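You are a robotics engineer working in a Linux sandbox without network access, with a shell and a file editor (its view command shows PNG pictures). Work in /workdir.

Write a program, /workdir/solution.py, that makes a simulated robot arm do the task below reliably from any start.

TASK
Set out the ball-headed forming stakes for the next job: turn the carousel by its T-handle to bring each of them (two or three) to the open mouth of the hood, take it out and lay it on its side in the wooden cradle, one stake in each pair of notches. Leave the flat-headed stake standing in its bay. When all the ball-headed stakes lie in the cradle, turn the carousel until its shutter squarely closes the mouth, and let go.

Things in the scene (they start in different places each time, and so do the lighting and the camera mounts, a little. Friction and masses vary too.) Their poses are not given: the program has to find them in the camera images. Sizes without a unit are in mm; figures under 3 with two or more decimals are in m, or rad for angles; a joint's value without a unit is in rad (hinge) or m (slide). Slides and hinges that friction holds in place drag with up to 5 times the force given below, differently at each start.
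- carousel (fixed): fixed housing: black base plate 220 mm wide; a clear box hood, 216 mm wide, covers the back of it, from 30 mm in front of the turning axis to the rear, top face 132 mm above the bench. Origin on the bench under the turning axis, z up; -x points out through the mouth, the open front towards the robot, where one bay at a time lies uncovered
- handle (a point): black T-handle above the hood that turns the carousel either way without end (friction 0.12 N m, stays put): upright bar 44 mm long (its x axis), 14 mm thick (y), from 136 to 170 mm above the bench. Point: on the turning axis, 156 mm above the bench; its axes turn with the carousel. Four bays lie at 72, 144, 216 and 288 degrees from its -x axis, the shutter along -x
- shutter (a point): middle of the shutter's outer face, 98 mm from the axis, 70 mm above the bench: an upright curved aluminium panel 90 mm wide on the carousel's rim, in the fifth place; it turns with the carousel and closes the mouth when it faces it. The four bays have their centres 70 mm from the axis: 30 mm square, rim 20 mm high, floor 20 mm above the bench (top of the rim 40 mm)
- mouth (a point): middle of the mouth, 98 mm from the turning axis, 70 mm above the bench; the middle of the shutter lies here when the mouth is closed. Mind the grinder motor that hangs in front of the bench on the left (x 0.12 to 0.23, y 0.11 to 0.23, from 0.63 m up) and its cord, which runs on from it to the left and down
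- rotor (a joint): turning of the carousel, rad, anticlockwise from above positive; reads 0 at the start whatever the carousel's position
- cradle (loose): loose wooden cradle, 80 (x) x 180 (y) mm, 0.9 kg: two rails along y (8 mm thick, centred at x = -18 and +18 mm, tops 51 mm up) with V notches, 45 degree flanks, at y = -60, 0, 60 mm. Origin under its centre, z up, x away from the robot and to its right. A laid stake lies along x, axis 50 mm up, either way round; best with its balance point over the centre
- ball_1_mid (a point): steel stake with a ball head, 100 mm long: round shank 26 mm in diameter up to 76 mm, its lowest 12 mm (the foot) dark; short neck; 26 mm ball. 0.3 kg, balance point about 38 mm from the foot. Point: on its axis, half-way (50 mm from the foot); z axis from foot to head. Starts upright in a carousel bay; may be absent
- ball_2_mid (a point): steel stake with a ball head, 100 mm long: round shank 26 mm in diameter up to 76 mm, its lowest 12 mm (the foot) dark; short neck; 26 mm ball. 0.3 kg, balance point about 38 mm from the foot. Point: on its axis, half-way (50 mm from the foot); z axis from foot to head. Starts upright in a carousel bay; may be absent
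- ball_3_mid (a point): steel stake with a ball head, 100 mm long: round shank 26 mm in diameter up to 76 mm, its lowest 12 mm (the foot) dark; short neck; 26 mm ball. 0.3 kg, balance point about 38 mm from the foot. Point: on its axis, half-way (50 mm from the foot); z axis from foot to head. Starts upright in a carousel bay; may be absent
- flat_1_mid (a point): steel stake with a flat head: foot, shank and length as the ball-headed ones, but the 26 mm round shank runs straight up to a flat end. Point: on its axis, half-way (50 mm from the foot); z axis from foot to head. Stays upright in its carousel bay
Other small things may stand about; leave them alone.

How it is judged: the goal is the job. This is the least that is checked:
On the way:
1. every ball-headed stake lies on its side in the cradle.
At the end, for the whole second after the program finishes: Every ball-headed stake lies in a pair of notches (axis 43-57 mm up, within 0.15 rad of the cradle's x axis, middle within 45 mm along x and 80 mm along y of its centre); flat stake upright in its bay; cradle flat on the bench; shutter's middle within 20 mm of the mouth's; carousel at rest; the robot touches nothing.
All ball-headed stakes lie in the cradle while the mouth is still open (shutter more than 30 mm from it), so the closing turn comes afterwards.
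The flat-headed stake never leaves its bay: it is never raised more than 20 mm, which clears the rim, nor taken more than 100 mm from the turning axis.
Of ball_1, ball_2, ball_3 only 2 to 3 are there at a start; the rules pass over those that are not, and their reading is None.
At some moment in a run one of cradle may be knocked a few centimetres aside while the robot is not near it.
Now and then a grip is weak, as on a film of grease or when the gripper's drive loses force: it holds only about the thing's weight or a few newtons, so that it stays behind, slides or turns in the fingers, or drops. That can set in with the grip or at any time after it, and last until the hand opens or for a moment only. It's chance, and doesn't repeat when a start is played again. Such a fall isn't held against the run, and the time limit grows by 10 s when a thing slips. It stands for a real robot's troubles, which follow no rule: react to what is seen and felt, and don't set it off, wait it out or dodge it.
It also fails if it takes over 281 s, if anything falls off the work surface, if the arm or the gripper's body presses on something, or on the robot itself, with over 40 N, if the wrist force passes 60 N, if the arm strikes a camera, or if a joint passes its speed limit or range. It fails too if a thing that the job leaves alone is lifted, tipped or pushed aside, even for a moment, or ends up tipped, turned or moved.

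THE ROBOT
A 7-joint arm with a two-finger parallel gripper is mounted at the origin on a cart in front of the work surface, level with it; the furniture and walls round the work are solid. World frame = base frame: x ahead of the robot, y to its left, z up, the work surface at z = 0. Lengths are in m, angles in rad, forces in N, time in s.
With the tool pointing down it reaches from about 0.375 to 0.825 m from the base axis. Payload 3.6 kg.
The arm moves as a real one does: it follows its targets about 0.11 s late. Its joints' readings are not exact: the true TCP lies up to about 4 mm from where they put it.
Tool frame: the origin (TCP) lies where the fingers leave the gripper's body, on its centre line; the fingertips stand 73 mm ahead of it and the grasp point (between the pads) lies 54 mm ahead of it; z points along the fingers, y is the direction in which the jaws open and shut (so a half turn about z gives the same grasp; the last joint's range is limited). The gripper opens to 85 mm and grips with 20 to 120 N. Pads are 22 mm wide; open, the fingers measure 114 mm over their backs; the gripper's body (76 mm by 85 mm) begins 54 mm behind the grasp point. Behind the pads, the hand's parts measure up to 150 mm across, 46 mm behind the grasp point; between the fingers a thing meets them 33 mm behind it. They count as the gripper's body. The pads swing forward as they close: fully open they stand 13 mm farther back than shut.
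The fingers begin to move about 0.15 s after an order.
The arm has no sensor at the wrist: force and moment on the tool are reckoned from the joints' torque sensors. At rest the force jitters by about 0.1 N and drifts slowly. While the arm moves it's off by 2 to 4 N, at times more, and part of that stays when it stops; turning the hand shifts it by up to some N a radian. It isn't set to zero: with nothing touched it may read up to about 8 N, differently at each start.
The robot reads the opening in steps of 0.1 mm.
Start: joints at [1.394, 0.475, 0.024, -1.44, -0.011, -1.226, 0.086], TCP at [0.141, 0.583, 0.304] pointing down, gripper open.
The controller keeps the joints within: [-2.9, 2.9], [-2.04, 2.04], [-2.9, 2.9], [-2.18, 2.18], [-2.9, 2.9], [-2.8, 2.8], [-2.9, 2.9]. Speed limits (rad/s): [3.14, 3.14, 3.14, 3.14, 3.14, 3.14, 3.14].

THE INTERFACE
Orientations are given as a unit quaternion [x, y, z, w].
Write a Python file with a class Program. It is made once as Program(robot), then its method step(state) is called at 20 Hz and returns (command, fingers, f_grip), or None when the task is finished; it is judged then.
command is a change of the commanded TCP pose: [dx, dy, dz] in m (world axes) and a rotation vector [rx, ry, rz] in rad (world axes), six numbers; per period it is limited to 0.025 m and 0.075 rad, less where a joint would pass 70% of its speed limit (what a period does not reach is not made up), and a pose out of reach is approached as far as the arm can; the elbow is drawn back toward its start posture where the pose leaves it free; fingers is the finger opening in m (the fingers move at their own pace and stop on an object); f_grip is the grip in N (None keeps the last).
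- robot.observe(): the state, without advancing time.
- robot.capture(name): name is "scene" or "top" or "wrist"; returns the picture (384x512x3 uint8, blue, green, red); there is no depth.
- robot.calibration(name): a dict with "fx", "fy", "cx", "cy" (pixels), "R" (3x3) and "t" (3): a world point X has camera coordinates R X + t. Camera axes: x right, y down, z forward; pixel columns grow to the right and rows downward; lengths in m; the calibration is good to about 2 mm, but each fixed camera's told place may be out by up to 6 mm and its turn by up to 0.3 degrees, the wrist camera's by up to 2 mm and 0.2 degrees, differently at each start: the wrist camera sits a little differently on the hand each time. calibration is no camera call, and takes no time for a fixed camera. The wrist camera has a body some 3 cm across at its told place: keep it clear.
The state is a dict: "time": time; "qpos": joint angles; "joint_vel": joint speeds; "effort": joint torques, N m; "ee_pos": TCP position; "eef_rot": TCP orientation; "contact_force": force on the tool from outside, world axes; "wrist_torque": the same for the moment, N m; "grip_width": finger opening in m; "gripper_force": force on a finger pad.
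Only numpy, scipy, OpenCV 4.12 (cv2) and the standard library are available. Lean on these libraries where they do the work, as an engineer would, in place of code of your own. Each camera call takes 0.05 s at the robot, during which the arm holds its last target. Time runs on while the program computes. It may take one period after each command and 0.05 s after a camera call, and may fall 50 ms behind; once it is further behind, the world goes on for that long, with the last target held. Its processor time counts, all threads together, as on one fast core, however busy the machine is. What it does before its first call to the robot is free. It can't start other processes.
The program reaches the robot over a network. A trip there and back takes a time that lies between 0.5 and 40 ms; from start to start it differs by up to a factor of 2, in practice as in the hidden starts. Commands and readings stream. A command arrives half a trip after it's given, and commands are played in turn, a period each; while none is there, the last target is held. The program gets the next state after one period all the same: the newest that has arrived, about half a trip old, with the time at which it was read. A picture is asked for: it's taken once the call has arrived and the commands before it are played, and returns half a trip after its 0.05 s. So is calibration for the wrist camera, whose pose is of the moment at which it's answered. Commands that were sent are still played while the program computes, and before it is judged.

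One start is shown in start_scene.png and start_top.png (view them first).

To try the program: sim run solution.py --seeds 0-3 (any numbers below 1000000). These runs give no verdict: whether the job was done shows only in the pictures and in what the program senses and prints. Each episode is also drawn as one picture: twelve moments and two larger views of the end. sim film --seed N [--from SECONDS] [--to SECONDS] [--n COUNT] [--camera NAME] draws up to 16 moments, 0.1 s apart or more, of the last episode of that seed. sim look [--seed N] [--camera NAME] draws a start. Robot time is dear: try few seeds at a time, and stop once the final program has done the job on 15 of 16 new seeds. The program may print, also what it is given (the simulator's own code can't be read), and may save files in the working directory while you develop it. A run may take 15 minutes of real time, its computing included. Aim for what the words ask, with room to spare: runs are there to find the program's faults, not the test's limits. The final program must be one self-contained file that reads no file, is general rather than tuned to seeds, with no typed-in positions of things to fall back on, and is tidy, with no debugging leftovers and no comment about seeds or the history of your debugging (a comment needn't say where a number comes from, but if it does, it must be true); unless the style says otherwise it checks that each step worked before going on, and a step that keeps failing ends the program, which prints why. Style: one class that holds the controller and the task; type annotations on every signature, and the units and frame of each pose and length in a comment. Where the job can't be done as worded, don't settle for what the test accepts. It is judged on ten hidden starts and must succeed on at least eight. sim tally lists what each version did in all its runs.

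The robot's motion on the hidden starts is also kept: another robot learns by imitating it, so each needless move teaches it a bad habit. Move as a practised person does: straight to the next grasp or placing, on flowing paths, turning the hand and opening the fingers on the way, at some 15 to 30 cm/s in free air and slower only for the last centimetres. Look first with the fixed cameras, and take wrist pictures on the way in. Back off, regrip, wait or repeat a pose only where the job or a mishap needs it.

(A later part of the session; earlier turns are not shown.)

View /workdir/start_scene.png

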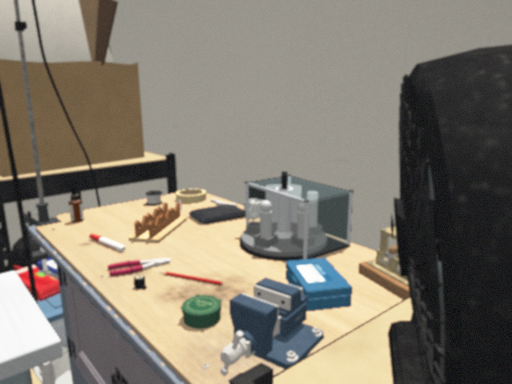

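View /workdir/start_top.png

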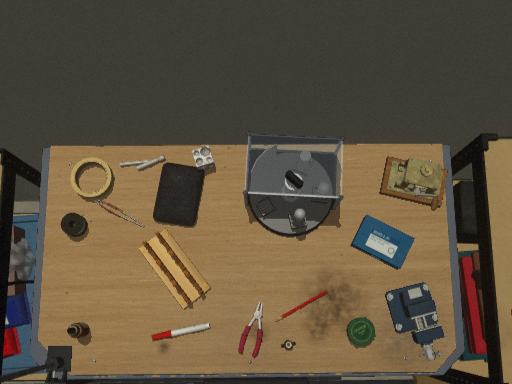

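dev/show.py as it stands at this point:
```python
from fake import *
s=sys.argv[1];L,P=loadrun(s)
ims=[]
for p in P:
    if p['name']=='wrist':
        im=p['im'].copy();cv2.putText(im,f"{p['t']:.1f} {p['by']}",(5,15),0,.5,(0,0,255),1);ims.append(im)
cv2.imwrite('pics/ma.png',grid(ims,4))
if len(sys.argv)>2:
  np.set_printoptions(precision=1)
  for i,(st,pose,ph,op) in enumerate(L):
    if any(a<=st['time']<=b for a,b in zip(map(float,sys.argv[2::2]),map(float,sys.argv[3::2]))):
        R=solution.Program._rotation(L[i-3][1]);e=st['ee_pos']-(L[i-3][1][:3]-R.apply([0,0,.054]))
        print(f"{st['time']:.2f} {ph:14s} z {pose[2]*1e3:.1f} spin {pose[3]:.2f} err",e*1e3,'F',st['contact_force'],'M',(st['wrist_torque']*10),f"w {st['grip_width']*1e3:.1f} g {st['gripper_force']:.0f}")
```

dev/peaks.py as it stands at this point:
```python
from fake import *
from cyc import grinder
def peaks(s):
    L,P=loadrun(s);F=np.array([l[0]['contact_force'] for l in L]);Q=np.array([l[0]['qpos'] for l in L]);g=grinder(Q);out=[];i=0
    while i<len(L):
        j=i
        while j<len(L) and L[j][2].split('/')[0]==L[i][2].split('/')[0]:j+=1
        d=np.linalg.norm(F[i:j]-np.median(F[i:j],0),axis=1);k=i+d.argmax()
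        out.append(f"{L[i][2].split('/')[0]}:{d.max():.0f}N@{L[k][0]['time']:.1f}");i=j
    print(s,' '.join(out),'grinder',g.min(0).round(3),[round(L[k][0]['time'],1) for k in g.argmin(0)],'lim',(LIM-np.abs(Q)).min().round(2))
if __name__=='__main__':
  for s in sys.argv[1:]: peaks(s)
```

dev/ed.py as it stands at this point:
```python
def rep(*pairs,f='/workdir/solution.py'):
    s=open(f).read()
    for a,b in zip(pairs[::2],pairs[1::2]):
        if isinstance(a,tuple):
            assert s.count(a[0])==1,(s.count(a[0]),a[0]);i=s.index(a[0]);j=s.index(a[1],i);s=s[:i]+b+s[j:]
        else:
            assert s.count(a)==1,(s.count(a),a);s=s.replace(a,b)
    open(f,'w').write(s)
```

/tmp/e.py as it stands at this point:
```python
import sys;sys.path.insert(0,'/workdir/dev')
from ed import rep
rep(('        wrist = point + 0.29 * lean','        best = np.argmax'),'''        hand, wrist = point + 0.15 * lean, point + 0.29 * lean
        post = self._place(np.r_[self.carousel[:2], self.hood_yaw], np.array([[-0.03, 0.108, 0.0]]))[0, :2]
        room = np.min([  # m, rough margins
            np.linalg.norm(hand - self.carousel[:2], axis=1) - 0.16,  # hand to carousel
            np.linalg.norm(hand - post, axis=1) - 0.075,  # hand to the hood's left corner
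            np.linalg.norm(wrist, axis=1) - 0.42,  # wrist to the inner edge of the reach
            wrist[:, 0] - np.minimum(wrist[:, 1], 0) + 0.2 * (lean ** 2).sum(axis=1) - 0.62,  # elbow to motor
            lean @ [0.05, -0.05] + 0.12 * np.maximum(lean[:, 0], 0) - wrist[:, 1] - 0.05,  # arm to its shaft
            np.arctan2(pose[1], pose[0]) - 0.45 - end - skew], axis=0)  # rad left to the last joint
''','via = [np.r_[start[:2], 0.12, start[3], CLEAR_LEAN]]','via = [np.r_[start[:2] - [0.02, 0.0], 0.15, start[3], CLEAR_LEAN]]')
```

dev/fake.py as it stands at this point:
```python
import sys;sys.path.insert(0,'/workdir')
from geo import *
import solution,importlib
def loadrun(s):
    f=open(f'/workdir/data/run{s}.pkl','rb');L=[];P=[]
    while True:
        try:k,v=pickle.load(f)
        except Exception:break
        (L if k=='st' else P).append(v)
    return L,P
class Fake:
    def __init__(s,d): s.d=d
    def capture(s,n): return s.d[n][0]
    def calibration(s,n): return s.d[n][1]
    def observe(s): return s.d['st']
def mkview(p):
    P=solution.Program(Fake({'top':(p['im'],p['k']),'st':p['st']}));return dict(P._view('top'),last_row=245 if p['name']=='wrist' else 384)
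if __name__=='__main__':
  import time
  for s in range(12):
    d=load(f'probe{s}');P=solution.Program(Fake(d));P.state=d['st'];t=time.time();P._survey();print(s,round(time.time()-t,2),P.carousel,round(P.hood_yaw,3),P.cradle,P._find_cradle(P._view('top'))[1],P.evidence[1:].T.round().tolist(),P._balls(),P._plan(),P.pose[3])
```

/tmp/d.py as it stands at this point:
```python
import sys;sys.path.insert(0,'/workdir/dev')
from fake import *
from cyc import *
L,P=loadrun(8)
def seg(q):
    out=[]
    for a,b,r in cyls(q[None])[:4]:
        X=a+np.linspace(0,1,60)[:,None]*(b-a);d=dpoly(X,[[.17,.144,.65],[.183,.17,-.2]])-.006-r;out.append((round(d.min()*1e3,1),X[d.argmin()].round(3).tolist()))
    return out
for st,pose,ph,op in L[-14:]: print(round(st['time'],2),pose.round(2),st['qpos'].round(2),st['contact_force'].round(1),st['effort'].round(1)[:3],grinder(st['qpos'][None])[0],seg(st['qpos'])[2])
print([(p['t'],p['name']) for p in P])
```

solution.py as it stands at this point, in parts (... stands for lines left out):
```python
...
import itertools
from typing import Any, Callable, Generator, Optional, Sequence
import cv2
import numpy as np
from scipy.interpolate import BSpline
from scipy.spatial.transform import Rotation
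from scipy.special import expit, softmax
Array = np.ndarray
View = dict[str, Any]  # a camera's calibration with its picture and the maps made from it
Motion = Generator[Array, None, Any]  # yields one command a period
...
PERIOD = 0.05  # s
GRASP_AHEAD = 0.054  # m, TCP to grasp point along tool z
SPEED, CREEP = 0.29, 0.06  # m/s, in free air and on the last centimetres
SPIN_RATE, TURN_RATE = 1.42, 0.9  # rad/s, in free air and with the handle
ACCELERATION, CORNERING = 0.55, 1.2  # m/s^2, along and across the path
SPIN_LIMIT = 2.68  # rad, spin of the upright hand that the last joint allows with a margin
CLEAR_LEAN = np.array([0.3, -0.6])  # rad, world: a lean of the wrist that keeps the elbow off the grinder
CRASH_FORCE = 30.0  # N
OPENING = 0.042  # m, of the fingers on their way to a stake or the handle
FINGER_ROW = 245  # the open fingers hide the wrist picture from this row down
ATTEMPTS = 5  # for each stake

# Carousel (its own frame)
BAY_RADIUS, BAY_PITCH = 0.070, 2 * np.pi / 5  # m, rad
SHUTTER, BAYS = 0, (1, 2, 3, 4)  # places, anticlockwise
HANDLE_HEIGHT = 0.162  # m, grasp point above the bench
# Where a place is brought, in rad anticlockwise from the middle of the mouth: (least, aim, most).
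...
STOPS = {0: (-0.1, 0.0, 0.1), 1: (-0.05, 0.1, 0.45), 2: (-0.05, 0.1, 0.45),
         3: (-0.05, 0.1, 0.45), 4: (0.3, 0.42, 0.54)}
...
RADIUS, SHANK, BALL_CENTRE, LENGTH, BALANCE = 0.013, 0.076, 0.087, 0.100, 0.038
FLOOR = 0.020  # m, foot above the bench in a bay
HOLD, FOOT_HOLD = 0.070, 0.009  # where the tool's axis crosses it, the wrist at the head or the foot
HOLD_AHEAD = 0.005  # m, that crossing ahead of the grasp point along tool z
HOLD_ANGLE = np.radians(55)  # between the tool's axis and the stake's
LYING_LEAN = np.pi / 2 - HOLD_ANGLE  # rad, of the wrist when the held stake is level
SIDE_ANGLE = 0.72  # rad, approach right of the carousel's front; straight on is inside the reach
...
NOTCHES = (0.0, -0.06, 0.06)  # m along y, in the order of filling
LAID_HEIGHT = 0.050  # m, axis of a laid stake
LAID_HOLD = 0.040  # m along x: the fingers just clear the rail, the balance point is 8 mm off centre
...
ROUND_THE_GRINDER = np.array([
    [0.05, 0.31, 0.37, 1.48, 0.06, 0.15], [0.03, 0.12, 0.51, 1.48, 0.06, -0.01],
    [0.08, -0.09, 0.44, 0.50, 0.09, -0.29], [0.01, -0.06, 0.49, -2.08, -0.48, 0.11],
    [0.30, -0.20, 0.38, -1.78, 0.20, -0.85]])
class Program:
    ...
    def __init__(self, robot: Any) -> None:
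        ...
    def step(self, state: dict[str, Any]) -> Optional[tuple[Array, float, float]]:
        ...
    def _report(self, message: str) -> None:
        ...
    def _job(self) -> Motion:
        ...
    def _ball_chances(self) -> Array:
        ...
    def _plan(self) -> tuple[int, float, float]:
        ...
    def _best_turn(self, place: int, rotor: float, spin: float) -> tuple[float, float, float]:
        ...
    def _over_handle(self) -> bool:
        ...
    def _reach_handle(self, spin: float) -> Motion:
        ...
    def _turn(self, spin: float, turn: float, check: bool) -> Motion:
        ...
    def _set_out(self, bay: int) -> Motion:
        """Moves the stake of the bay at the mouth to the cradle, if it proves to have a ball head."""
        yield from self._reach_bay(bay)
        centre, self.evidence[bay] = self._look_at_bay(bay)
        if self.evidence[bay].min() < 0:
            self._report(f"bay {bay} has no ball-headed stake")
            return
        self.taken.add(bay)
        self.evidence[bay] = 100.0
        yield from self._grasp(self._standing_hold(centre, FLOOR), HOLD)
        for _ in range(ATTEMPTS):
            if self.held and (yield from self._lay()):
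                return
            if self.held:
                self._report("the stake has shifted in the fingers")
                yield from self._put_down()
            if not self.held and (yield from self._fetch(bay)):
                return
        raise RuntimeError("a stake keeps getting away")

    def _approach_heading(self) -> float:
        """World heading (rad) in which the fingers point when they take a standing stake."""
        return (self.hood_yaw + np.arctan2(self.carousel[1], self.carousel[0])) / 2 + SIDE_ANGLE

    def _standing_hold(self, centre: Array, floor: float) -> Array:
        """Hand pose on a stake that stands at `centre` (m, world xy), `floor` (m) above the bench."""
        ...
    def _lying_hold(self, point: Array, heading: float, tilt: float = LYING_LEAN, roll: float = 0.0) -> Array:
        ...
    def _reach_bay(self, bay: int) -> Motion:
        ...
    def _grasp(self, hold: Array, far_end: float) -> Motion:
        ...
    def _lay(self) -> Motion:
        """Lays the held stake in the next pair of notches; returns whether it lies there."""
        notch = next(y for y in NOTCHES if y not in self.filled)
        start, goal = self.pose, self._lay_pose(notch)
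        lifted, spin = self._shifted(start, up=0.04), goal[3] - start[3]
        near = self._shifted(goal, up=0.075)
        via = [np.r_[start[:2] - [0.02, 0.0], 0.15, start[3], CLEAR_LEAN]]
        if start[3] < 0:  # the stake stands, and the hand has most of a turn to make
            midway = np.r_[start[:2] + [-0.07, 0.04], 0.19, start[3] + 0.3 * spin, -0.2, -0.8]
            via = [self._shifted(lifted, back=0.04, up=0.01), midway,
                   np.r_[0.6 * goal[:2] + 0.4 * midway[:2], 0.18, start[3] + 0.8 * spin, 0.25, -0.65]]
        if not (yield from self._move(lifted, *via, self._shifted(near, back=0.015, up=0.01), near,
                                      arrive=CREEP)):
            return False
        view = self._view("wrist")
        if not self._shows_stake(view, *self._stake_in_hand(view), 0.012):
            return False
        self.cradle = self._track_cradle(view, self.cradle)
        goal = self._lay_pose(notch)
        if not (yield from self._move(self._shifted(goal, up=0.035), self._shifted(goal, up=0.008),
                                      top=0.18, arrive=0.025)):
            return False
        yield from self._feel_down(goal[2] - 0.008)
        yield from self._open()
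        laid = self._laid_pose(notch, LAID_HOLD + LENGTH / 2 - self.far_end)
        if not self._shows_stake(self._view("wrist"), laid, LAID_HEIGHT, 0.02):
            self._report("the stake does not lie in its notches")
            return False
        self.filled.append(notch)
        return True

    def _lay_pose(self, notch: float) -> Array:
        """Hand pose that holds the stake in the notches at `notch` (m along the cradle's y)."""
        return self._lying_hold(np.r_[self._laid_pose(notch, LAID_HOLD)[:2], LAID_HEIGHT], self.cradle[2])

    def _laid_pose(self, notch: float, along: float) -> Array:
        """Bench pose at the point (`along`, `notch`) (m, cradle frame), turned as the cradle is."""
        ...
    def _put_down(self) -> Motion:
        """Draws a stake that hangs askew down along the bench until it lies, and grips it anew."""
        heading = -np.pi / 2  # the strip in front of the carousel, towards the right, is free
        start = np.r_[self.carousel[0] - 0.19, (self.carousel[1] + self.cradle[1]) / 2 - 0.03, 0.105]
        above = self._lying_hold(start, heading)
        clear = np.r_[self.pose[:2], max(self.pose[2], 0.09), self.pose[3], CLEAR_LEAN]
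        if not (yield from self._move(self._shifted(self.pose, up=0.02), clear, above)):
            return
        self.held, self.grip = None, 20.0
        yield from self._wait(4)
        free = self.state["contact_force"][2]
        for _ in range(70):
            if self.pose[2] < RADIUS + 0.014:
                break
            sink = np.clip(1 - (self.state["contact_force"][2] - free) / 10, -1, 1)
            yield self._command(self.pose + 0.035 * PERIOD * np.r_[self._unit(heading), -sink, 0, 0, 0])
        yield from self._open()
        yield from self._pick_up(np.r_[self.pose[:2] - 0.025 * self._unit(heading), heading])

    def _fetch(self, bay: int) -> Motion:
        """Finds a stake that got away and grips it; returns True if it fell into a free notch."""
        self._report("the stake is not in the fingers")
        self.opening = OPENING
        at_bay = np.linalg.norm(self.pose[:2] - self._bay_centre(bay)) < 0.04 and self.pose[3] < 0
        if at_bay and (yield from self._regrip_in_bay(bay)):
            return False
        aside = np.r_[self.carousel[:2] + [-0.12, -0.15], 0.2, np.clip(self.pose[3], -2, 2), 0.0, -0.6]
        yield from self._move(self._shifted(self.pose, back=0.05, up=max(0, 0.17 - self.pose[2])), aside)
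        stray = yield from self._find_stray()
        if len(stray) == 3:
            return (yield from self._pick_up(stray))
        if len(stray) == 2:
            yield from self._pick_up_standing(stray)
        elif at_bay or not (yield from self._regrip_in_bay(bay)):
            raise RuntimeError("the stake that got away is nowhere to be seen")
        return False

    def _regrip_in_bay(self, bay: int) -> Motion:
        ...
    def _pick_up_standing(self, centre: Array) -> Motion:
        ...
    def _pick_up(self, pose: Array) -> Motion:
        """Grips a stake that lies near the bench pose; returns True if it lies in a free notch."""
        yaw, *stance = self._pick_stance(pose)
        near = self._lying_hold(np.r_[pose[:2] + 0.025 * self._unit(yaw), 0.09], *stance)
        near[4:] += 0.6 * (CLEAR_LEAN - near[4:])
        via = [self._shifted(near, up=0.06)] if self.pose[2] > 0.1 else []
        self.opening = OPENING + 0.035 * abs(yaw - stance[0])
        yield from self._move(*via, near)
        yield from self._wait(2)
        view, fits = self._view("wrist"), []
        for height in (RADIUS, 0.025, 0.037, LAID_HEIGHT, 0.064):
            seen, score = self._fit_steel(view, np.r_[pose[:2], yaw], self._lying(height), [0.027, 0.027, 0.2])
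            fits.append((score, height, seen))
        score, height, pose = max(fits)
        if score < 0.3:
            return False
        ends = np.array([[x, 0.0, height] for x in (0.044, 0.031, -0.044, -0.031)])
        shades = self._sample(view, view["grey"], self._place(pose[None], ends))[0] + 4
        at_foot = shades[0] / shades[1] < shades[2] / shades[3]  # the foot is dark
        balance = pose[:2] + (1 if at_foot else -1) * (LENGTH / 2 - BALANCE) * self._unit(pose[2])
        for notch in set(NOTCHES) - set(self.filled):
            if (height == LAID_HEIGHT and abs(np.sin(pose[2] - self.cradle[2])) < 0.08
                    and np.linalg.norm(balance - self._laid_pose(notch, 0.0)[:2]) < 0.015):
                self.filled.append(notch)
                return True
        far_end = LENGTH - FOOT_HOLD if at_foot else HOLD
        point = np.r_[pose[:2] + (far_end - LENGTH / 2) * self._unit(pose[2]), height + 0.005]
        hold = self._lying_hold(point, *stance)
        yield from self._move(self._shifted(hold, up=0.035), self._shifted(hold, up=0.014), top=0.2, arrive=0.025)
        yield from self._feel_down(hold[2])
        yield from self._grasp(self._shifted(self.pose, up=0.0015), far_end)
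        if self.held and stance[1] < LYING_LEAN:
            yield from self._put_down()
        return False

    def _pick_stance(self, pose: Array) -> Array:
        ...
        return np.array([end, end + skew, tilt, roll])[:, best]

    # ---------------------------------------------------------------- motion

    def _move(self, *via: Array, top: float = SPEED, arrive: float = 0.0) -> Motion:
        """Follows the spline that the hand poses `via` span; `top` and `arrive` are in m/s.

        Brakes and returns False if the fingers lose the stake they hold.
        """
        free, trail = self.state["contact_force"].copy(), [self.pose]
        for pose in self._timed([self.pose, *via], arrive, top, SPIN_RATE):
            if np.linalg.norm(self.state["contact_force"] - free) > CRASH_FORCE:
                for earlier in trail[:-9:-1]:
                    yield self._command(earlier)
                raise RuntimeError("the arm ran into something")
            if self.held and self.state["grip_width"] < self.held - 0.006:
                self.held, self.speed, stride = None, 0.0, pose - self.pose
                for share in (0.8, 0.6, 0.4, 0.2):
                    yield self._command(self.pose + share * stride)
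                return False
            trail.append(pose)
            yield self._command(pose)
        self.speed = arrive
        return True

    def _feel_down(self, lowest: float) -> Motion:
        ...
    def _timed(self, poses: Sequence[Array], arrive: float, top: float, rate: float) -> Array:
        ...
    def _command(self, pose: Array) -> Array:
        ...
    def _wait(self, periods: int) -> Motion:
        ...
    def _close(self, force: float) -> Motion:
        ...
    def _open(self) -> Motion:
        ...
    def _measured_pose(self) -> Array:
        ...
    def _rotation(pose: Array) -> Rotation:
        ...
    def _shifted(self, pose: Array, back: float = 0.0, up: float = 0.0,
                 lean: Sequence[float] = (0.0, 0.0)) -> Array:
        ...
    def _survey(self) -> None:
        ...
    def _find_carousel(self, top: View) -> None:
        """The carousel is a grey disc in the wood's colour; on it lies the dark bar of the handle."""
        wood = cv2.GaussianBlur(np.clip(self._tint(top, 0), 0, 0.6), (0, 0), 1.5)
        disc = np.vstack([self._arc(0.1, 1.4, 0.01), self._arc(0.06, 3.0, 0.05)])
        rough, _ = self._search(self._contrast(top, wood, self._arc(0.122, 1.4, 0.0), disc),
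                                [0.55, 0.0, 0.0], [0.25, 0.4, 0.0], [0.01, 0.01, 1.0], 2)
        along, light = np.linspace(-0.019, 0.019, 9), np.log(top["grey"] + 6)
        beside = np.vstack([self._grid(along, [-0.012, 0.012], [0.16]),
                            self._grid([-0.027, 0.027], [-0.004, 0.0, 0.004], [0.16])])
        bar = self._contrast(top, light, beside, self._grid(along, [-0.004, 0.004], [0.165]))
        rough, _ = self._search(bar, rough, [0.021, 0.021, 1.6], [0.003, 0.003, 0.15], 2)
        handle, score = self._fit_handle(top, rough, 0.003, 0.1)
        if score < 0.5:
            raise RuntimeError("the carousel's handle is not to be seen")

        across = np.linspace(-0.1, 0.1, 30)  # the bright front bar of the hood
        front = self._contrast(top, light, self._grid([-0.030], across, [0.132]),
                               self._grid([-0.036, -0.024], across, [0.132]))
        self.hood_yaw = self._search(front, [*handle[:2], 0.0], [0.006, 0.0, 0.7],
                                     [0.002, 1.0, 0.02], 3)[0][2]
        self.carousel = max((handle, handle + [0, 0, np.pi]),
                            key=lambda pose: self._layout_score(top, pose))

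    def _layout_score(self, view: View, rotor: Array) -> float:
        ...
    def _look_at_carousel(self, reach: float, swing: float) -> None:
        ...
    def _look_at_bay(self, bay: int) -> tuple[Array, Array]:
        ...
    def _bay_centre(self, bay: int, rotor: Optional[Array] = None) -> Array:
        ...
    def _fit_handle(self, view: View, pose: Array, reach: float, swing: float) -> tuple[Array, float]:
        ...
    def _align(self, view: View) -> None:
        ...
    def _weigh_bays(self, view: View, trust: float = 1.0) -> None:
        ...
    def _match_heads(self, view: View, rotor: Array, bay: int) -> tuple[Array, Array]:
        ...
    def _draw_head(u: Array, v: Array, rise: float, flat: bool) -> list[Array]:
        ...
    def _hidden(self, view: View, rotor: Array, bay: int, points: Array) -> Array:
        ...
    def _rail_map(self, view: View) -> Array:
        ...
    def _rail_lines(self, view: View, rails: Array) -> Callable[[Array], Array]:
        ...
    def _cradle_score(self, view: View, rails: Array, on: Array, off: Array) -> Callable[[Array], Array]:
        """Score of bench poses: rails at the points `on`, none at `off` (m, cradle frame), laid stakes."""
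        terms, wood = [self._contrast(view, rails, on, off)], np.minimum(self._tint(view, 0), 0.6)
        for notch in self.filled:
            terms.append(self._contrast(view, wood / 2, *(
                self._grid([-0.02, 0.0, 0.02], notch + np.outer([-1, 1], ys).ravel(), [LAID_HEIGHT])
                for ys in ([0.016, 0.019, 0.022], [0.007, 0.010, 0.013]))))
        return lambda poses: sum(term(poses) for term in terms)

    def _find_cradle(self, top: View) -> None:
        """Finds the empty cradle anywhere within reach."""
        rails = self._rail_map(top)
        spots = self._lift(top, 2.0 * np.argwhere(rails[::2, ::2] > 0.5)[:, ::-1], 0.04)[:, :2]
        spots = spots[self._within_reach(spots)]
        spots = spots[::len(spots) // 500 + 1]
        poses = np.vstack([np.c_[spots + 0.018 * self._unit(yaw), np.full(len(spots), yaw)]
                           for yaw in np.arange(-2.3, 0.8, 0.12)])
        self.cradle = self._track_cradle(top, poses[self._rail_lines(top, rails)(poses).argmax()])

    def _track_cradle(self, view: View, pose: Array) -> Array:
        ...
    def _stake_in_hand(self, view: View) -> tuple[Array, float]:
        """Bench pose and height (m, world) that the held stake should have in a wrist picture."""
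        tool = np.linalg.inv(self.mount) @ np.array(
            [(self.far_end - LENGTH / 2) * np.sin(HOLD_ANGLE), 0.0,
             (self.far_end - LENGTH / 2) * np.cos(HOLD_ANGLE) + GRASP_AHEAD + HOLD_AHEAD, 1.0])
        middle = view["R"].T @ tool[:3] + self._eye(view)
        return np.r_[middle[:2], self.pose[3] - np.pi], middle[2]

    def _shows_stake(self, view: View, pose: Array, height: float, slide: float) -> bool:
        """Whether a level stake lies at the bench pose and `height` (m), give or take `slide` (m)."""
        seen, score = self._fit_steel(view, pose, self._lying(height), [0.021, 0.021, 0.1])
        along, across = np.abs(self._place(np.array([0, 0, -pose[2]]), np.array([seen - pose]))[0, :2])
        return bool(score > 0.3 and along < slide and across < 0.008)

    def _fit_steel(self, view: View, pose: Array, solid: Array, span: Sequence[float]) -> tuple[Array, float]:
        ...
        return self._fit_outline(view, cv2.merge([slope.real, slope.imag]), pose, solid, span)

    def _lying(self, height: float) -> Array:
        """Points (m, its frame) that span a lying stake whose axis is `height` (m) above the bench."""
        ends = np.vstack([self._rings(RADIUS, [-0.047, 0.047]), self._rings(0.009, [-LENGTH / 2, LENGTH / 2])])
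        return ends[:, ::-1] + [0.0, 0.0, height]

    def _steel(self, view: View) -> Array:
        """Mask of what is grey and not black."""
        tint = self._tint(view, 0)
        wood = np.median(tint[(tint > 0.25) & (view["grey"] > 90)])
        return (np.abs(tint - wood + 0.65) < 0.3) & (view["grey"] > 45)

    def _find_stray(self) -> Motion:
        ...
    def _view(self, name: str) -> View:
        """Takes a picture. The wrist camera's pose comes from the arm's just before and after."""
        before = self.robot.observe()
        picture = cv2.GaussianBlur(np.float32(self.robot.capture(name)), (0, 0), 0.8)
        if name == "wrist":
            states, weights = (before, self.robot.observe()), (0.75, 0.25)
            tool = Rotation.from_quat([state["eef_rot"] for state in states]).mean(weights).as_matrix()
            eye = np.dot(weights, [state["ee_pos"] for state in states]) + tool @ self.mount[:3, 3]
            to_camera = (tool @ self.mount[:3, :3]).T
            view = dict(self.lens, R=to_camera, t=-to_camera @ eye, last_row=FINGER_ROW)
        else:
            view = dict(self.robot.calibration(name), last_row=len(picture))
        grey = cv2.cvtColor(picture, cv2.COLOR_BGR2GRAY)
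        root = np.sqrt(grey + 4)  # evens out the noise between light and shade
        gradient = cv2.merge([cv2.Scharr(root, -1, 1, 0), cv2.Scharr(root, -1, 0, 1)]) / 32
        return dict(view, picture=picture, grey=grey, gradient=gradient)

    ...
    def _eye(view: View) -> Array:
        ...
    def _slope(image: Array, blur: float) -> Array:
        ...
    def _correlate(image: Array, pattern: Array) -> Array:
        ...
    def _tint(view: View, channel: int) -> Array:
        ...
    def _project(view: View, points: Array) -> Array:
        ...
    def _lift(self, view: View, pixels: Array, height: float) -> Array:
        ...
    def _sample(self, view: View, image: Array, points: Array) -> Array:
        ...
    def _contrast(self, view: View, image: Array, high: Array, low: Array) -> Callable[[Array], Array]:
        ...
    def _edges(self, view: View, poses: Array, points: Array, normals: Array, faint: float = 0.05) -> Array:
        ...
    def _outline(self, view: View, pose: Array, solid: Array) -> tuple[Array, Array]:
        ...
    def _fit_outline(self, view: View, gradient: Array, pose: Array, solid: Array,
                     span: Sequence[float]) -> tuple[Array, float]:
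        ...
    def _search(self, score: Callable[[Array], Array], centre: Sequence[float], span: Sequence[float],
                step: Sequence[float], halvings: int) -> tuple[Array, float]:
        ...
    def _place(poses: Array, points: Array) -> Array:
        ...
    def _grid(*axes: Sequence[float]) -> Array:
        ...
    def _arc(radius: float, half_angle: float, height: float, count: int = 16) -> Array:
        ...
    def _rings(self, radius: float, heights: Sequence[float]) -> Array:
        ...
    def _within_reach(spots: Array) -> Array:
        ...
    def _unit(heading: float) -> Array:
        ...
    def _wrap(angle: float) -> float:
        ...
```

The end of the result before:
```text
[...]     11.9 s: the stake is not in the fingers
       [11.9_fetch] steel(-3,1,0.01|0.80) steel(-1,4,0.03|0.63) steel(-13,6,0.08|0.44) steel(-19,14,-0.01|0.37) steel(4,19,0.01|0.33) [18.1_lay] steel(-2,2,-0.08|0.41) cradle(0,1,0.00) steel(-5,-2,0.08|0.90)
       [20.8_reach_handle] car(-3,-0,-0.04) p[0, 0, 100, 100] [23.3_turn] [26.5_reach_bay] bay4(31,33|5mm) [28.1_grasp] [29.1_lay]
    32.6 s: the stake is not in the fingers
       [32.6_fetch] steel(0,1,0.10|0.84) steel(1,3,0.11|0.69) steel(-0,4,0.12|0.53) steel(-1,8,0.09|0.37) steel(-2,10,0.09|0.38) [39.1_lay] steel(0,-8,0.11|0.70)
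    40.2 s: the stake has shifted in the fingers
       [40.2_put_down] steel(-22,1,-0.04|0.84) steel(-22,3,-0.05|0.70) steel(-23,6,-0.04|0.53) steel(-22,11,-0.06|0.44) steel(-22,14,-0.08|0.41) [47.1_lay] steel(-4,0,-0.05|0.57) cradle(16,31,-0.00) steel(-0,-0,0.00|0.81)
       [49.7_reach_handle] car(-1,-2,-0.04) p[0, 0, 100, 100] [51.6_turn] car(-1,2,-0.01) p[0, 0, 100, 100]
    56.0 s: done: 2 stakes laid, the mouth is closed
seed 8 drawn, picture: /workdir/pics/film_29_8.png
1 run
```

```bash
cd /workdir && export OMP_NUM_THREADS=1; python3 dev/show.py 8; python3 dev/peaks.py 8; sim film --seed 8 --from 31.5 --to 49.5 --n 16 --camera scene
```

View /workdir/pics/ma.png

```text
8 _move:5N@4.7 _reach_bay:3N@6.9 _grasp:4N@8.9 _lay:6N@9.0 _fetch:19N@17.8 _lay:12N@18.1 _reach_handle:6N@23.1 _turn:13N@26.3 _reach_bay:4N@27.9 _grasp:2N@28.5 _lay:5N@29.1 _fetch:5N@39.0 _lay:7N@39.1 _put_down:10N@47.1 _lay:11N@49.6 _reach_handle:3N@50.1 _turn:19N@55.3 :0N@56.0 grinder [0.013 0.019] [5.2, 25.9] lim 0.14
picture: /workdir/pics/part_7_8.png
```

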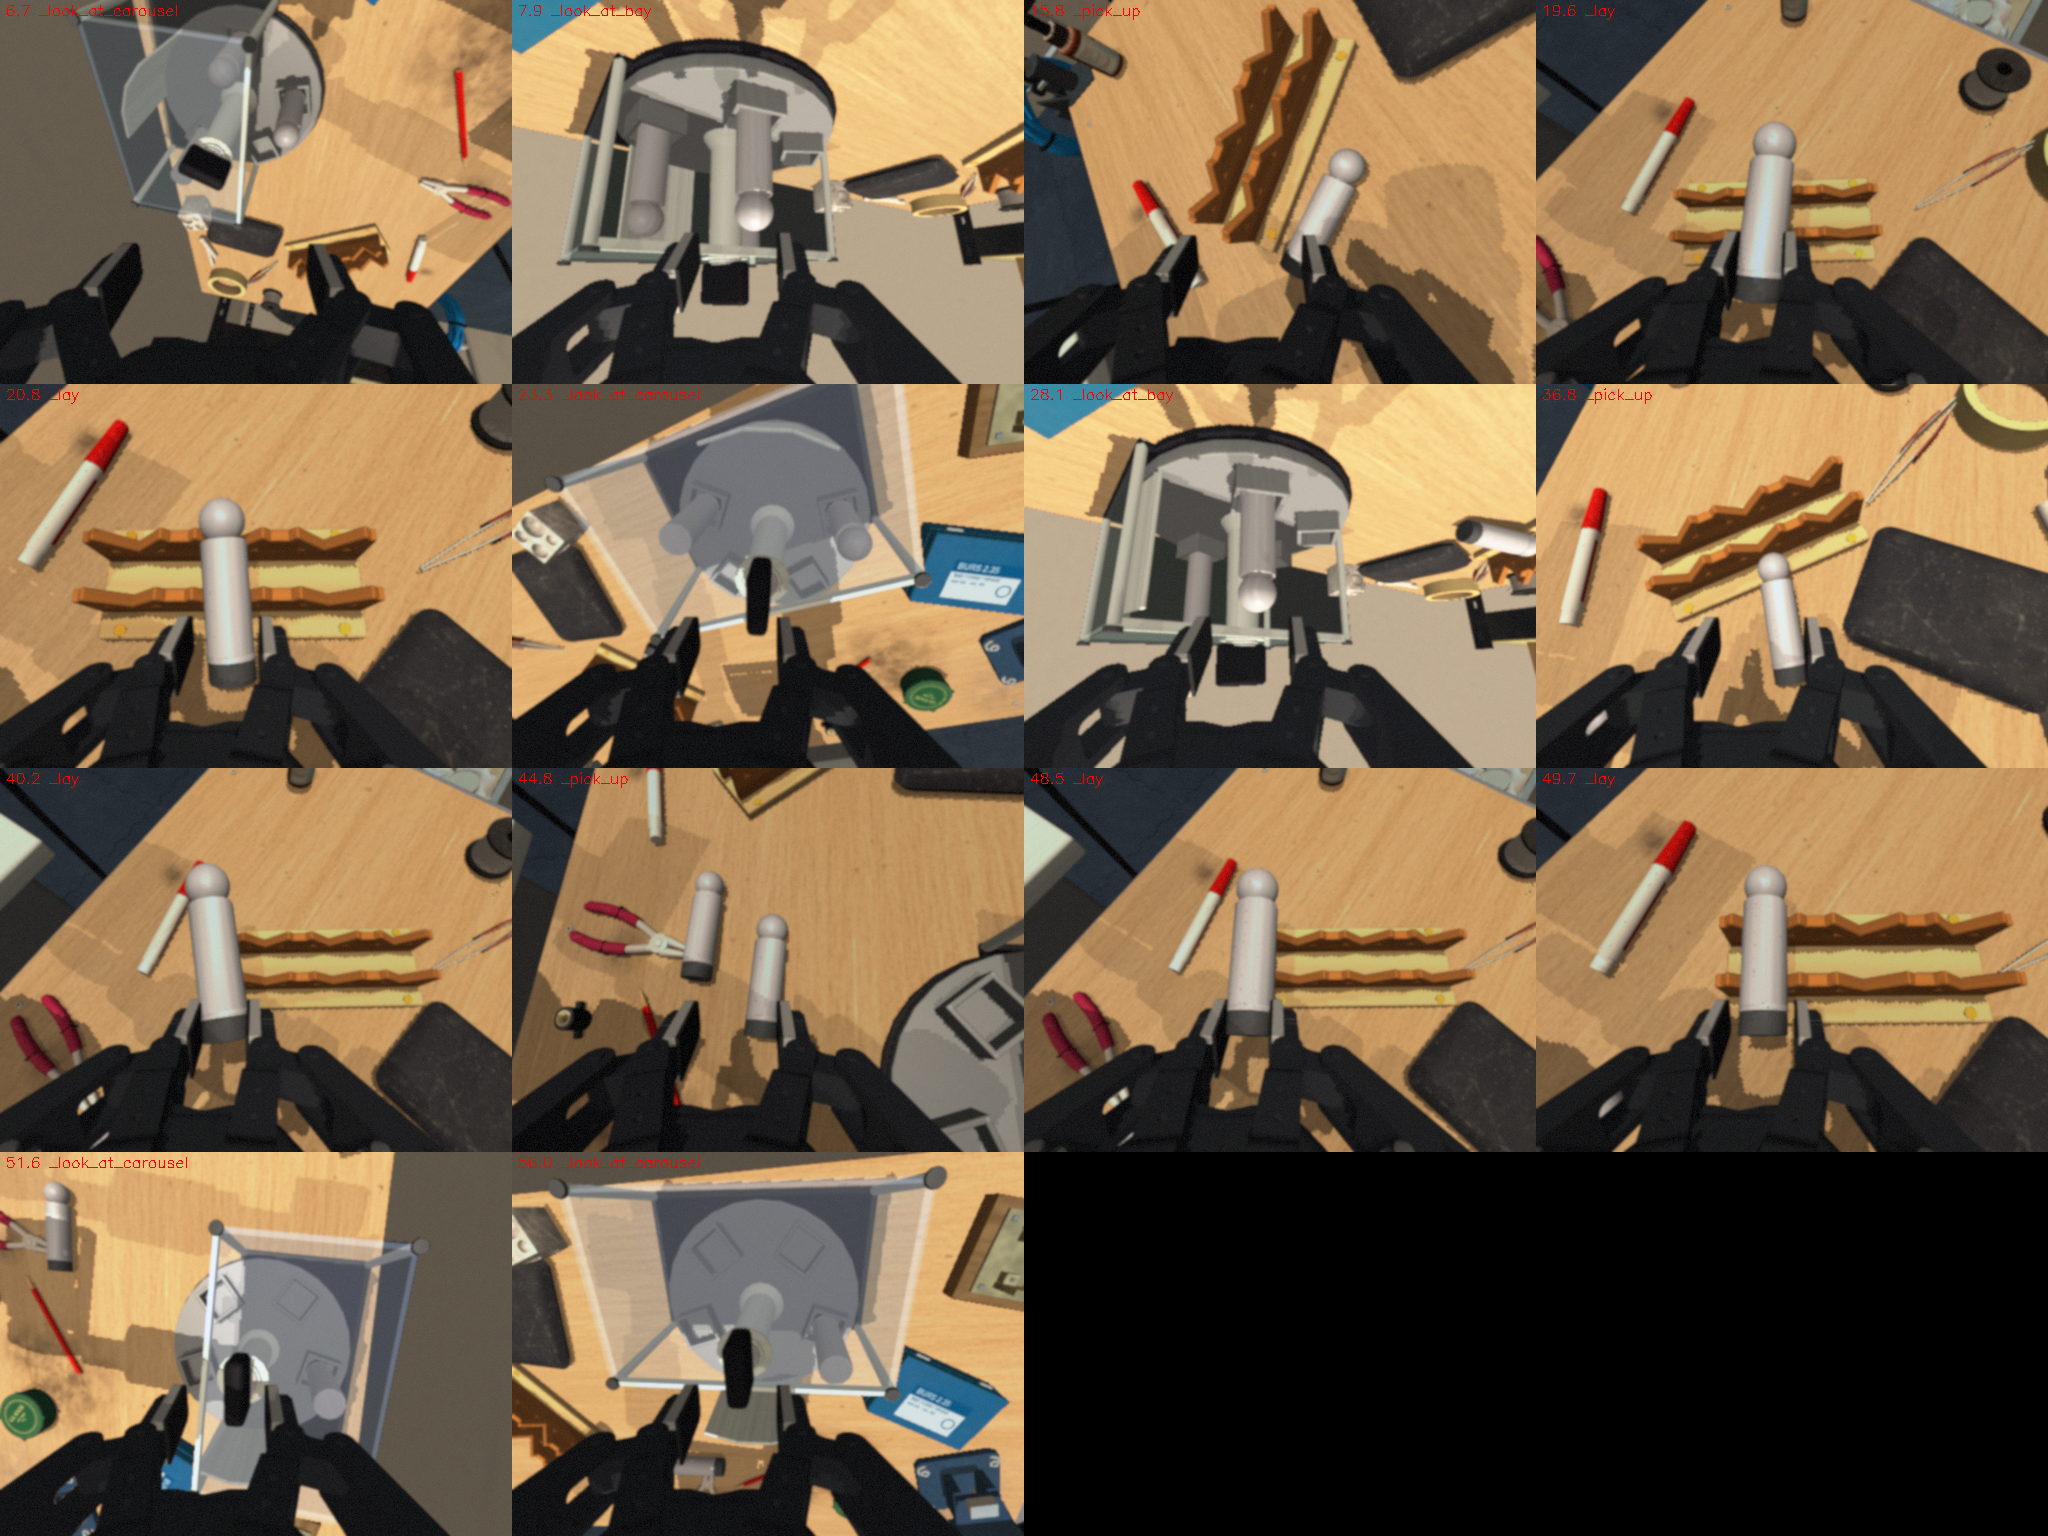

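```bash
cd /workdir && export OMP_NUM_THREADS=1; cp data/run8.pkl data/run108.pkl; cat > /tmp/e.py <<'E'
import sys;sys.path.insert(0,'/workdir/dev')
from ed import rep
rep(('        for _ in range(ATTEMPTS):','    def _approach_heading'),'''        for _ in range(ATTEMPTS):
            if self.held:
                yield from self._lay()
            if len(self.filled) == len(self.taken):
                return
            yield from self._put_down() if self.held else self._fetch(bay)
        raise RuntimeError("a stake keeps getting away")

''',
'''        """Lays the held stake in the next pair of notches; returns whether it lies there."""''','''        """Lays the held stake in the next pair of notches, unless it gets away or hangs askew."""''',
('''        if not (yield from self._move(lifted, *via''','    def _lay_pose'),'''        yield from self._move(lifted, *via, self._shifted(near, back=0.015, up=0.01), near, arrive=CREEP)
        if not self.held:
            return
        view = self._view("wrist")
        aside = self._stake_aside(view, *self._stake_in_hand(view))
        if aside is None:
            self._report("the stake has shifted in the fingers")
            return
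        self.cradle = self._track_cradle(view, self.cradle)
        self.filled = [y for y in self.filled if self._notch_score(view, y)(self.cradle[None])[0] > 0.06]
        goal = self._lay_pose(notch - aside)
        yield from self._move(self._shifted(goal, up=0.035), self._shifted(goal, up=0.008), top=0.18, arrive=0.025)
        if not self.held:
            return
        yield from self._feel_down(goal[2] - 0.008)
        yield from self._open()
        laid = self._laid_pose(notch, LAID_HOLD + LENGTH / 2 - self.far_end)
        if self._stake_aside(self._view("wrist"), laid, LAID_HEIGHT) is not None:
            self.filled.append(notch)

''',
'''        if not (yield from self._move(self._shifted(self.pose, up=0.02), clear, above)):
''','''        yield from self._move(self._shifted(self.pose, up=0.02), clear, above)
        if not self.held:
''',
'self.pose[:2] - 0.025 * self._unit(heading), heading]','self.pose[:2] - (self.far_end - LENGTH / 2) * self._unit(heading), heading]',
'''        """Finds a stake that got away and grips it; returns True if it fell into a free notch."""
        self._report("the stake is not in the fingers")''','''        """Finds a stake that got away, on the bench or still in its bay, and grips it."""
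        self._report("a stake is neither in the fingers nor in its notches")''',
'''self._regrip_in_bay(bay)):
            return False
''','''self._regrip_in_bay(bay)):
            return
''','''            return (yield from self._pick_up(stray))
        if len(stray) == 2:''','''            yield from self._pick_up(stray)
        elif len(stray) == 2:''','''nowhere to be seen")
        return False
''','''nowhere to be seen")
''',
'''        """Grips a stake that lies near the bench pose; returns True if it lies in a free notch."""''','''        """Grips a stake that lies near the bench pose, unless it has come to rest in a free notch."""''',
('        view, fits = self._view("wrist"), []','        balance = pose'),'''        score, height, pose, at_foot = self._fit_lying(self._view("wrist"), np.r_[pose[:2], yaw])
        if score < 0.45:
            return
''','''                self.filled.append(notch)
                return True
        far_end''','''                self.filled.append(notch)
                return
        far_end''','''            yield from self._put_down()
        return False
''','''            yield from self._put_down()
''',
'Brakes and returns False if the fingers lose the stake they hold.','Brakes early if the fingers lose the stake they hold.',
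'''share * stride)
                return False''','''share * stride)
                return''','''        self.speed = arrive
        return True
''','''        self.speed = arrive
''',
('        terms, wood = [self._contrast','    def _find_cradle'),'''        terms = [self._contrast(view, rails, on, off), *(self._notch_score(view, y) for y in self.filled)]
        return lambda poses: sum(term(poses) for term in terms)

    def _notch_score(self, view: View, notch: float) -> Callable[[Array], Array]:
        """Score of the cradle's bench poses: a grey band between wood at `notch` (m along its y)."""
        beside, on = (self._grid([-0.02, 0.0, 0.02], notch + np.outer([-1, 1], ys).ravel(), [LAID_HEIGHT])
                      for ys in ([0.016, 0.019, 0.022], [0.007, 0.010, 0.013]))
        return self._contrast(view, view["wood"] / 2, beside, on)

''',
('    def _shows_stake(','    def _steel('),'''    def _stake_aside(self, view: View, pose: Array, height: float) -> Optional[float]:
        """How far (m) to the left of the bench pose the stake that the hand has brought there shows.

        None if it does not lie level at `height` (m) and close enough to rest on both rails.
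        """
        seen, score = self._fit_steel(view, pose, self._lying(height, self.far_end != HOLD), [0.021, 0.021, 0.1])
        along, aside, _ = self._place(np.array([0, 0, -pose[2]]), np.array([seen - pose]))[0]
        return float(aside) if score > 0.4 and -0.016 < along < 0.009 and abs(aside) < 0.01 else None

    def _fit_lying(self, view: View, pose: Array) -> tuple[float, float, Array, bool]:
        """Score, height (m), bench pose and whether the foot is at +x, for a stake lying near `pose`."""
        fits = []
        for height, at_foot in itertools.product((RADIUS, 0.031, LAID_HEIGHT, 0.066), (False, True)):
            seen, score = self._fit_steel(view, pose, self._lying(height, at_foot), [0.024, 0.024, 0.15])
            fits.append((score, height, seen, at_foot))
        return max(fits, key=lambda fit: fit[0])

    def _fit_steel(self, view: View, pose: Array, solid: Array, span: Sequence[float]) -> tuple[Array, float]:
        """Bench pose, within `span` (m, m, rad) of `pose`, of a grey solid before wood, and its score."""
        slope = 25 * self._slope(view["wood"], 1.0)
        return self._fit_outline(view, cv2.merge([slope.real, slope.imag]), pose, solid, span)

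    def _lying(self, height: float, at_foot: bool) -> Array:
        """Points (m, its frame) that span a stake lying at `height` (m), its foot at +x if `at_foot`."""
        ball = [self._rings(RADIUS * np.cos(a), [BALL_CENTRE + RADIUS * np.sin(a)]) for a in np.linspace(-0.5, 1.5, 7)]
        points = np.vstack([self._rings(RADIUS, [0.0]), *ball])[:, ::-1] - [LENGTH / 2, 0.0, 0.0]
        return points * [-1 if at_foot else 1, 1, 1] + [0.0, 0.0, height]

''',
'''        return dict(view, picture=picture, grey=grey, gradient=gradient)
''','''        view.update(picture=picture, grey=grey, gradient=gradient)
        return dict(view, wood=np.minimum(self._tint(view, 0), 0.6))
''','np.clip(self._tint(top, 0), 0, 0.6)','np.maximum(top["wood"], 0)','ATTEMPTS = 5','ATTEMPTS = 7')
E
python3 /tmp/e.py; cat > dev/t2.py <<'E'
from fake import *
import time
np.set_printoptions(precision=3)
for s in sys.argv[1:]:
    L,Ps=loadrun(s);k=0
    for p in Ps:
        if p['name']!='wrist':continue
        P=solution.Program(None);v=mkview(p);P.pose=p['pose'];P.mount=p['mount'];P.far_end=p['far'];P.filled=p['filled'];P.cradle=p['cradle']
        if p['by']=='_lay':
            if p['pose'][2]>.1:
                po,h=P._stake_in_hand(v);P.cradle=P._track_cradle(v,P.cradle);x=[round(float(P._notch_score(v,y)(P.cradle[None])[0]),2) for y in P.filled],[round(float(P._notch_score(v,y)(P.cradle[None])[0]),2) for y in(0,-.06,.06) if y not in P.filled]
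            else:
                n=min((0,-.06,.06),key=lambda y:np.linalg.norm(P._lay_pose(y)[:2]-P.pose[:2]));po,h=P._laid_pose(n,.09-P.far_end),.05;x=''
            t=time.time();seen,sc=P._fit_steel(v,po,P._lying(h,P.far_end>.08),[.021,.021,.1]);print(s,round(p['t'],1),round(h,2),P._place(np.array([0,0,-po[2]]),np.array([seen-po]))[0],round(sc,2),round(time.time()-t,3),x)
E
python3 dev/t2.py 108 1 5 6 7; cat > /tmp/d.py <<'E'
import sys;sys.path.insert(0,'/workdir/dev')
from fake import *
L,Ps=loadrun(108);P=solution.Program(None)
for p in Ps:
    if p['by']=='_pick_up':
        v=mkview(p);c={15:(1335,215),36:(1782,620),44:(769,975)}[int(p['t'])];c=np.array(c)%[512,384];x=P._lift(v,c[None].astype(float),.013)[0]
        yaw={15:-2.4,36:p['pose'][3]-np.pi+.1,44:-1.6}[int(p['t'])]
        for h in(.013,.031):
          for f in(0,1): print(p['t'],h,f,*P._fit_steel(v,np.r_[x[:2]+.005,yaw],P._lying(h,f),[.024,.024,.15]))
E
python3 /tmp/d.py
```

```text
108 19.6 0.13 [-0.023  0.003 -0.112] 0.39 0.032 ([], [0.13, -0.01, 0.0])
108 20.8 0.05 [-0.002 -0.002  0.087] 0.93 0.027 
108 40.2 0.13 [-0.001 -0.008  0.112] 0.78 0.028 ([0.01], [-0.01, 0.0])
108 48.5 0.13 [-0.004  0.    -0.05 ] 0.63 0.028 ([0.01], [-0.04, 0.0])
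108 49.7 0.05 [-0.001 -0.     0.   ] 0.97 0.029 
1 18.0 0.13 [ 0.002 -0.002 -0.025] 0.6 0.031 ([], [0.0, 0.07, 0.0])
1 19.6 0.05 [ 0.003 -0.004  0.   ] 0.84 0.024 
1 31.9 0.13 [ 0.002 -0.002 -0.025] 0.6 0.029 ([0.2], [0.08, 0.0])
1 33.3 0.05 [ 0.002 -0.     0.   ] 0.94 0.025 
1 46.4 0.13 [ 0.002 -0.002 -0.025] 0.57 0.027 ([0.25, 0.2], [0.1])
1 47.8 0.05 [ 0.002 -0.001 -0.013] 0.94 0.028 
5 13.0 0.13 [-0.001 -0.001 -0.013] 0.6 0.027 ([], [0.01, 0.09, 0.0])
5 14.6 0.05 [ 0.002 -0.002  0.   ] 0.83 0.03 
5 28.5 0.13 [-0.001 -0.001  0.   ] 0.62 0.028 ([0.17], [-0.03, 0.01])
5 30.1 0.05 [ 0.001 -0.     0.   ] 0.93 0.029 
5 43.5 0.13 [ 0.001 -0.001  0.   ] 0.54 0.03 ([0.24, 0.18], [0.05])
5 45.1 0.05 [ 0.002 -0.001  0.013] 0.73 0.032 
6 24.8 0.13 [ 0.002 -0.    -0.013] 0.6 0.03 ([], [-0.08, -0.0, 0.01])
6 26.3 0.05 [ 0.004 -0.     0.   ] 0.96 0.03 
6 40.0 0.13 [ 0.002 -0.001 -0.025] 0.57 0.03 ([0.21], [0.09, 0.01])
6 41.5 0.05 [ 0.004 -0.001  0.   ] 0.96 0.029 
6 55.1 0.13 [ 0.002 -0.     0.013] 0.58 0.026 ([0.23, 0.26], [0.06])
6 56.6 0.05 [ 0.003 -0.     0.   ] 0.96 0.033 
7 22.3 0.13 [ 0.001 -0.002 -0.013] 0.6 0.03 ([], [-0.08, -0.01, -0.0])
7 24.1 0.05 [0.002 0.    0.   ] 0.96 0.027 
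7 37.4 0.13 [ 0.001 -0.002 -0.025] 0.59 0.027 ([0.21], [0.05, 0.0])
7 39.0 0.05 [ 0.003 -0.002 -0.013] 0.94 0.029 
15.7583 0.013 0 [ 0.4926  0.0917 -2.6   ] 0.7941001057624817
15.7583 0.013 1 [ 0.4964  0.094  -2.6   ] 0.8447088599205017
15.7583 0.031 0 [ 0.5009  0.0906 -2.6   ] 0.56769859790802
15.7583 0.031 1 [ 0.5046  0.0929 -2.6   ] 0.5604191422462463
36.7583 0.013 0 [ 0.544   0.1418 -1.1828] 0.834505558013916
36.7583 0.013 1 [ 0.5432  0.1448 -1.1828] 0.7750847935676575
36.7583 0.031 0 [ 0.5459  0.1429 -1.1703] 0.6307192444801331
36.7583 0.031 1 [ 0.5455  0.144  -1.1703] 0.6891869306564331
44.8417 0.013 0 [ 0.4825 -0.0453 -1.6125] 0.7981685996055603
44.8417 0.013 1 [ 0.4829 -0.0389 -1.6125] 0.9190762639045715
44.8417 0.031 0 [ 0.4859 -0.0412 -1.6125] 0.6168105006217957
44.8417 0.031 1 [ 0.4859 -0.0397 -1.6125] 0.686327338218689
```

```bash
cd /workdir && export OMP_NUM_THREADS=1; cat > /tmp/e.py <<'E'
import sys;sys.path.insert(0,'/workdir/dev')
from ed import rep
rep('if self._notch_score(view, y)(self.cradle[None])[0] > 0.06]','if self._notch_is_grey(view, y)]',
('        terms = [self._contrast(view, rails, on, off), *','    def _find_cradle'),'''        terms = [self._contrast(view, rails, on, off)] + [
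            self._contrast(view, view["wood"] / 2, self._along_notch(notch, [0.016, 0.019, 0.022]),
                           self._along_notch(notch, [0.007, 0.010, 0.013])) for notch in self.filled]
        return lambda poses: sum(term(poses) for term in terms)

    def _along_notch(self, notch: float, offsets: Sequence[float]) -> Array:
        """Points (m, cradle frame) at `offsets` (m) to both sides of a stake laid at `notch` (m)."""
        return self._grid([-0.02, 0.0, 0.02], notch + np.outer([-1, 1], offsets).ravel(), [LAID_HEIGHT])

    def _notch_is_grey(self, view: View, notch: float) -> bool:
        """Whether steel rather than wood shows where a stake was laid at `notch` (m along y)."""
        points = self._place(self.cradle[None], self._along_notch(notch, [0.002, 0.006]))
        return bool(self._sample(view, view["wood"], points).mean() < 0.45)

''',
('''        """Score, height (m), bench pose and whether''','    def _fit_steel('),'''        """Score, height (m), bench pose and whether the foot is at +x, for a stake lying near `pose`."""
        fits = []
        for height in (RADIUS, 0.031, LAID_HEIGHT, 0.066):
            seen, score = self._fit_steel(view, pose, self._lying(height, True), [0.024, 0.024, 0.15])
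            fits.append((score, height, seen))
        score, height, pose = max(fits, key=lambda fit: fit[0])
        tip, inward = (np.median(self._sample(view, view["grey"], self._place(pose[None], self._grid(
            np.linspace(x, x + 0.006, 4), [-0.004, 0.0, 0.004], [height + RADIUS])))) for x in (-0.045, -0.034))
        at_foot = bool(tip > 0.75 * inward)  # the end at -x is clear of the fingers; a foot is dark
        pose, score = self._fit_steel(view, pose, self._lying(height, at_foot), [0.006, 0.006, 0.05])
        return score, height, pose, at_foot

''','-0.016 < along < 0.009','-0.016 < along < 0.011',
'near = self._lying_hold(np.r_[pose[:2] + 0.025 * self._unit(yaw), 0.09], *stance)','near = self._lying_hold(np.r_[pose[:2] + 0.035 * self._unit(yaw), 0.09], *stance)')
E
python3 /tmp/e.py; cat > /tmp/d.py <<'E'
import sys;sys.path.insert(0,'/workdir/dev')
from fake import *
P=solution.Program(None)
def ratio(v,pose,h):
    a,b=(np.median(P._sample(v,v["grey"],P._place(pose[None],P._grid(np.linspace(x,x+.006,4),[-.004,0,.004],[h+.013])))) for x in(-.045,-.034));return round(a/b,2)
for s in(108,1,3,5,6,7):
  L,Ps=loadrun(s)
  for p in Ps:
    if p['by']=='_pick_up':
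        v=mkview(p);c={15:(1335,215),36:(1782,620),44:(769,975)}[int(p['t'])];c=np.array(c)%[512,384];x=P._lift(v,c[None].astype(float),.013)[0]
        yaw={15:-2.5,36:p['pose'][3]-np.pi+.1,44:-1.6}[int(p['t'])];r=P._fit_lying(v,np.r_[x[:2]+.005,yaw]);print(p['t'],r,ratio(v,r[2],r[1]))
    if p['by']=='_lay':
        v=mkview(p);P.pose=p['pose'];P.cradle=p['cradle'];P.filled=p['filled']
        if p['pose'][2]<.1: r=P._fit_lying(v,np.r_[P.pose[:2]-.025*P._unit(P.cradle[2]),P.cradle[2]]);print(s,round(p['t']),round(r[0],2),r[1],r[3],ratio(v,r[2],r[1]))
        else:
            P.cradle=P._track_cradle(v,P.cradle);print('      filled',[round(float(P._sample(v,v['wood'],P._place(P.cradle[None],P._along_notch(y,[.002,.006]))).mean()),2) for y in P.filled])
E
python3 /tmp/d.py
```

```text
15.7583 (0.8446184992790222, 0.013, array([ 0.4964,  0.094 , -2.6   ]), True) 0.97
      filled []
108 21 0.81 0.05 True 0.89
36.7583 (0.7750847935676575, 0.013, array([ 0.5432,  0.1448, -1.1828]), True) 1.08
      filled [0.58]
44.8417 (0.9191055297851562, 0.013, array([ 0.4829, -0.0389, -1.6125]), True) 0.89
      filled [0.58]
108 50 0.97 0.05 True 0.88
      filled []
1 20 0.84 0.05 False 0.61
      filled [0.1]
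1 33 0.94 0.05 False 0.62
      filled [0.09, 0.11]
1 48 0.94 0.05 False 0.6
      filled []
3 22 0.84 0.05 False 0.5
      filled [0.06]
3 36 0.96 0.05 False 0.48
      filled []
5 15 0.83 0.05 False 0.39
      filled [0.06]
5 30 0.93 0.05 False 0.44
      filled [0.09, 0.09]
5 45 0.73 0.05 False 0.43
      filled []
6 26 0.96 0.05 False 0.41
      filled [0.04]
6 41 0.96 0.05 False 0.42
      filled [0.03, 0.03]
6 57 0.96 0.05 False 0.4
      filled []
7 24 0.95 0.05 False 0.47
      filled [0.08]
7 39 0.94 0.05 False 0.46
```

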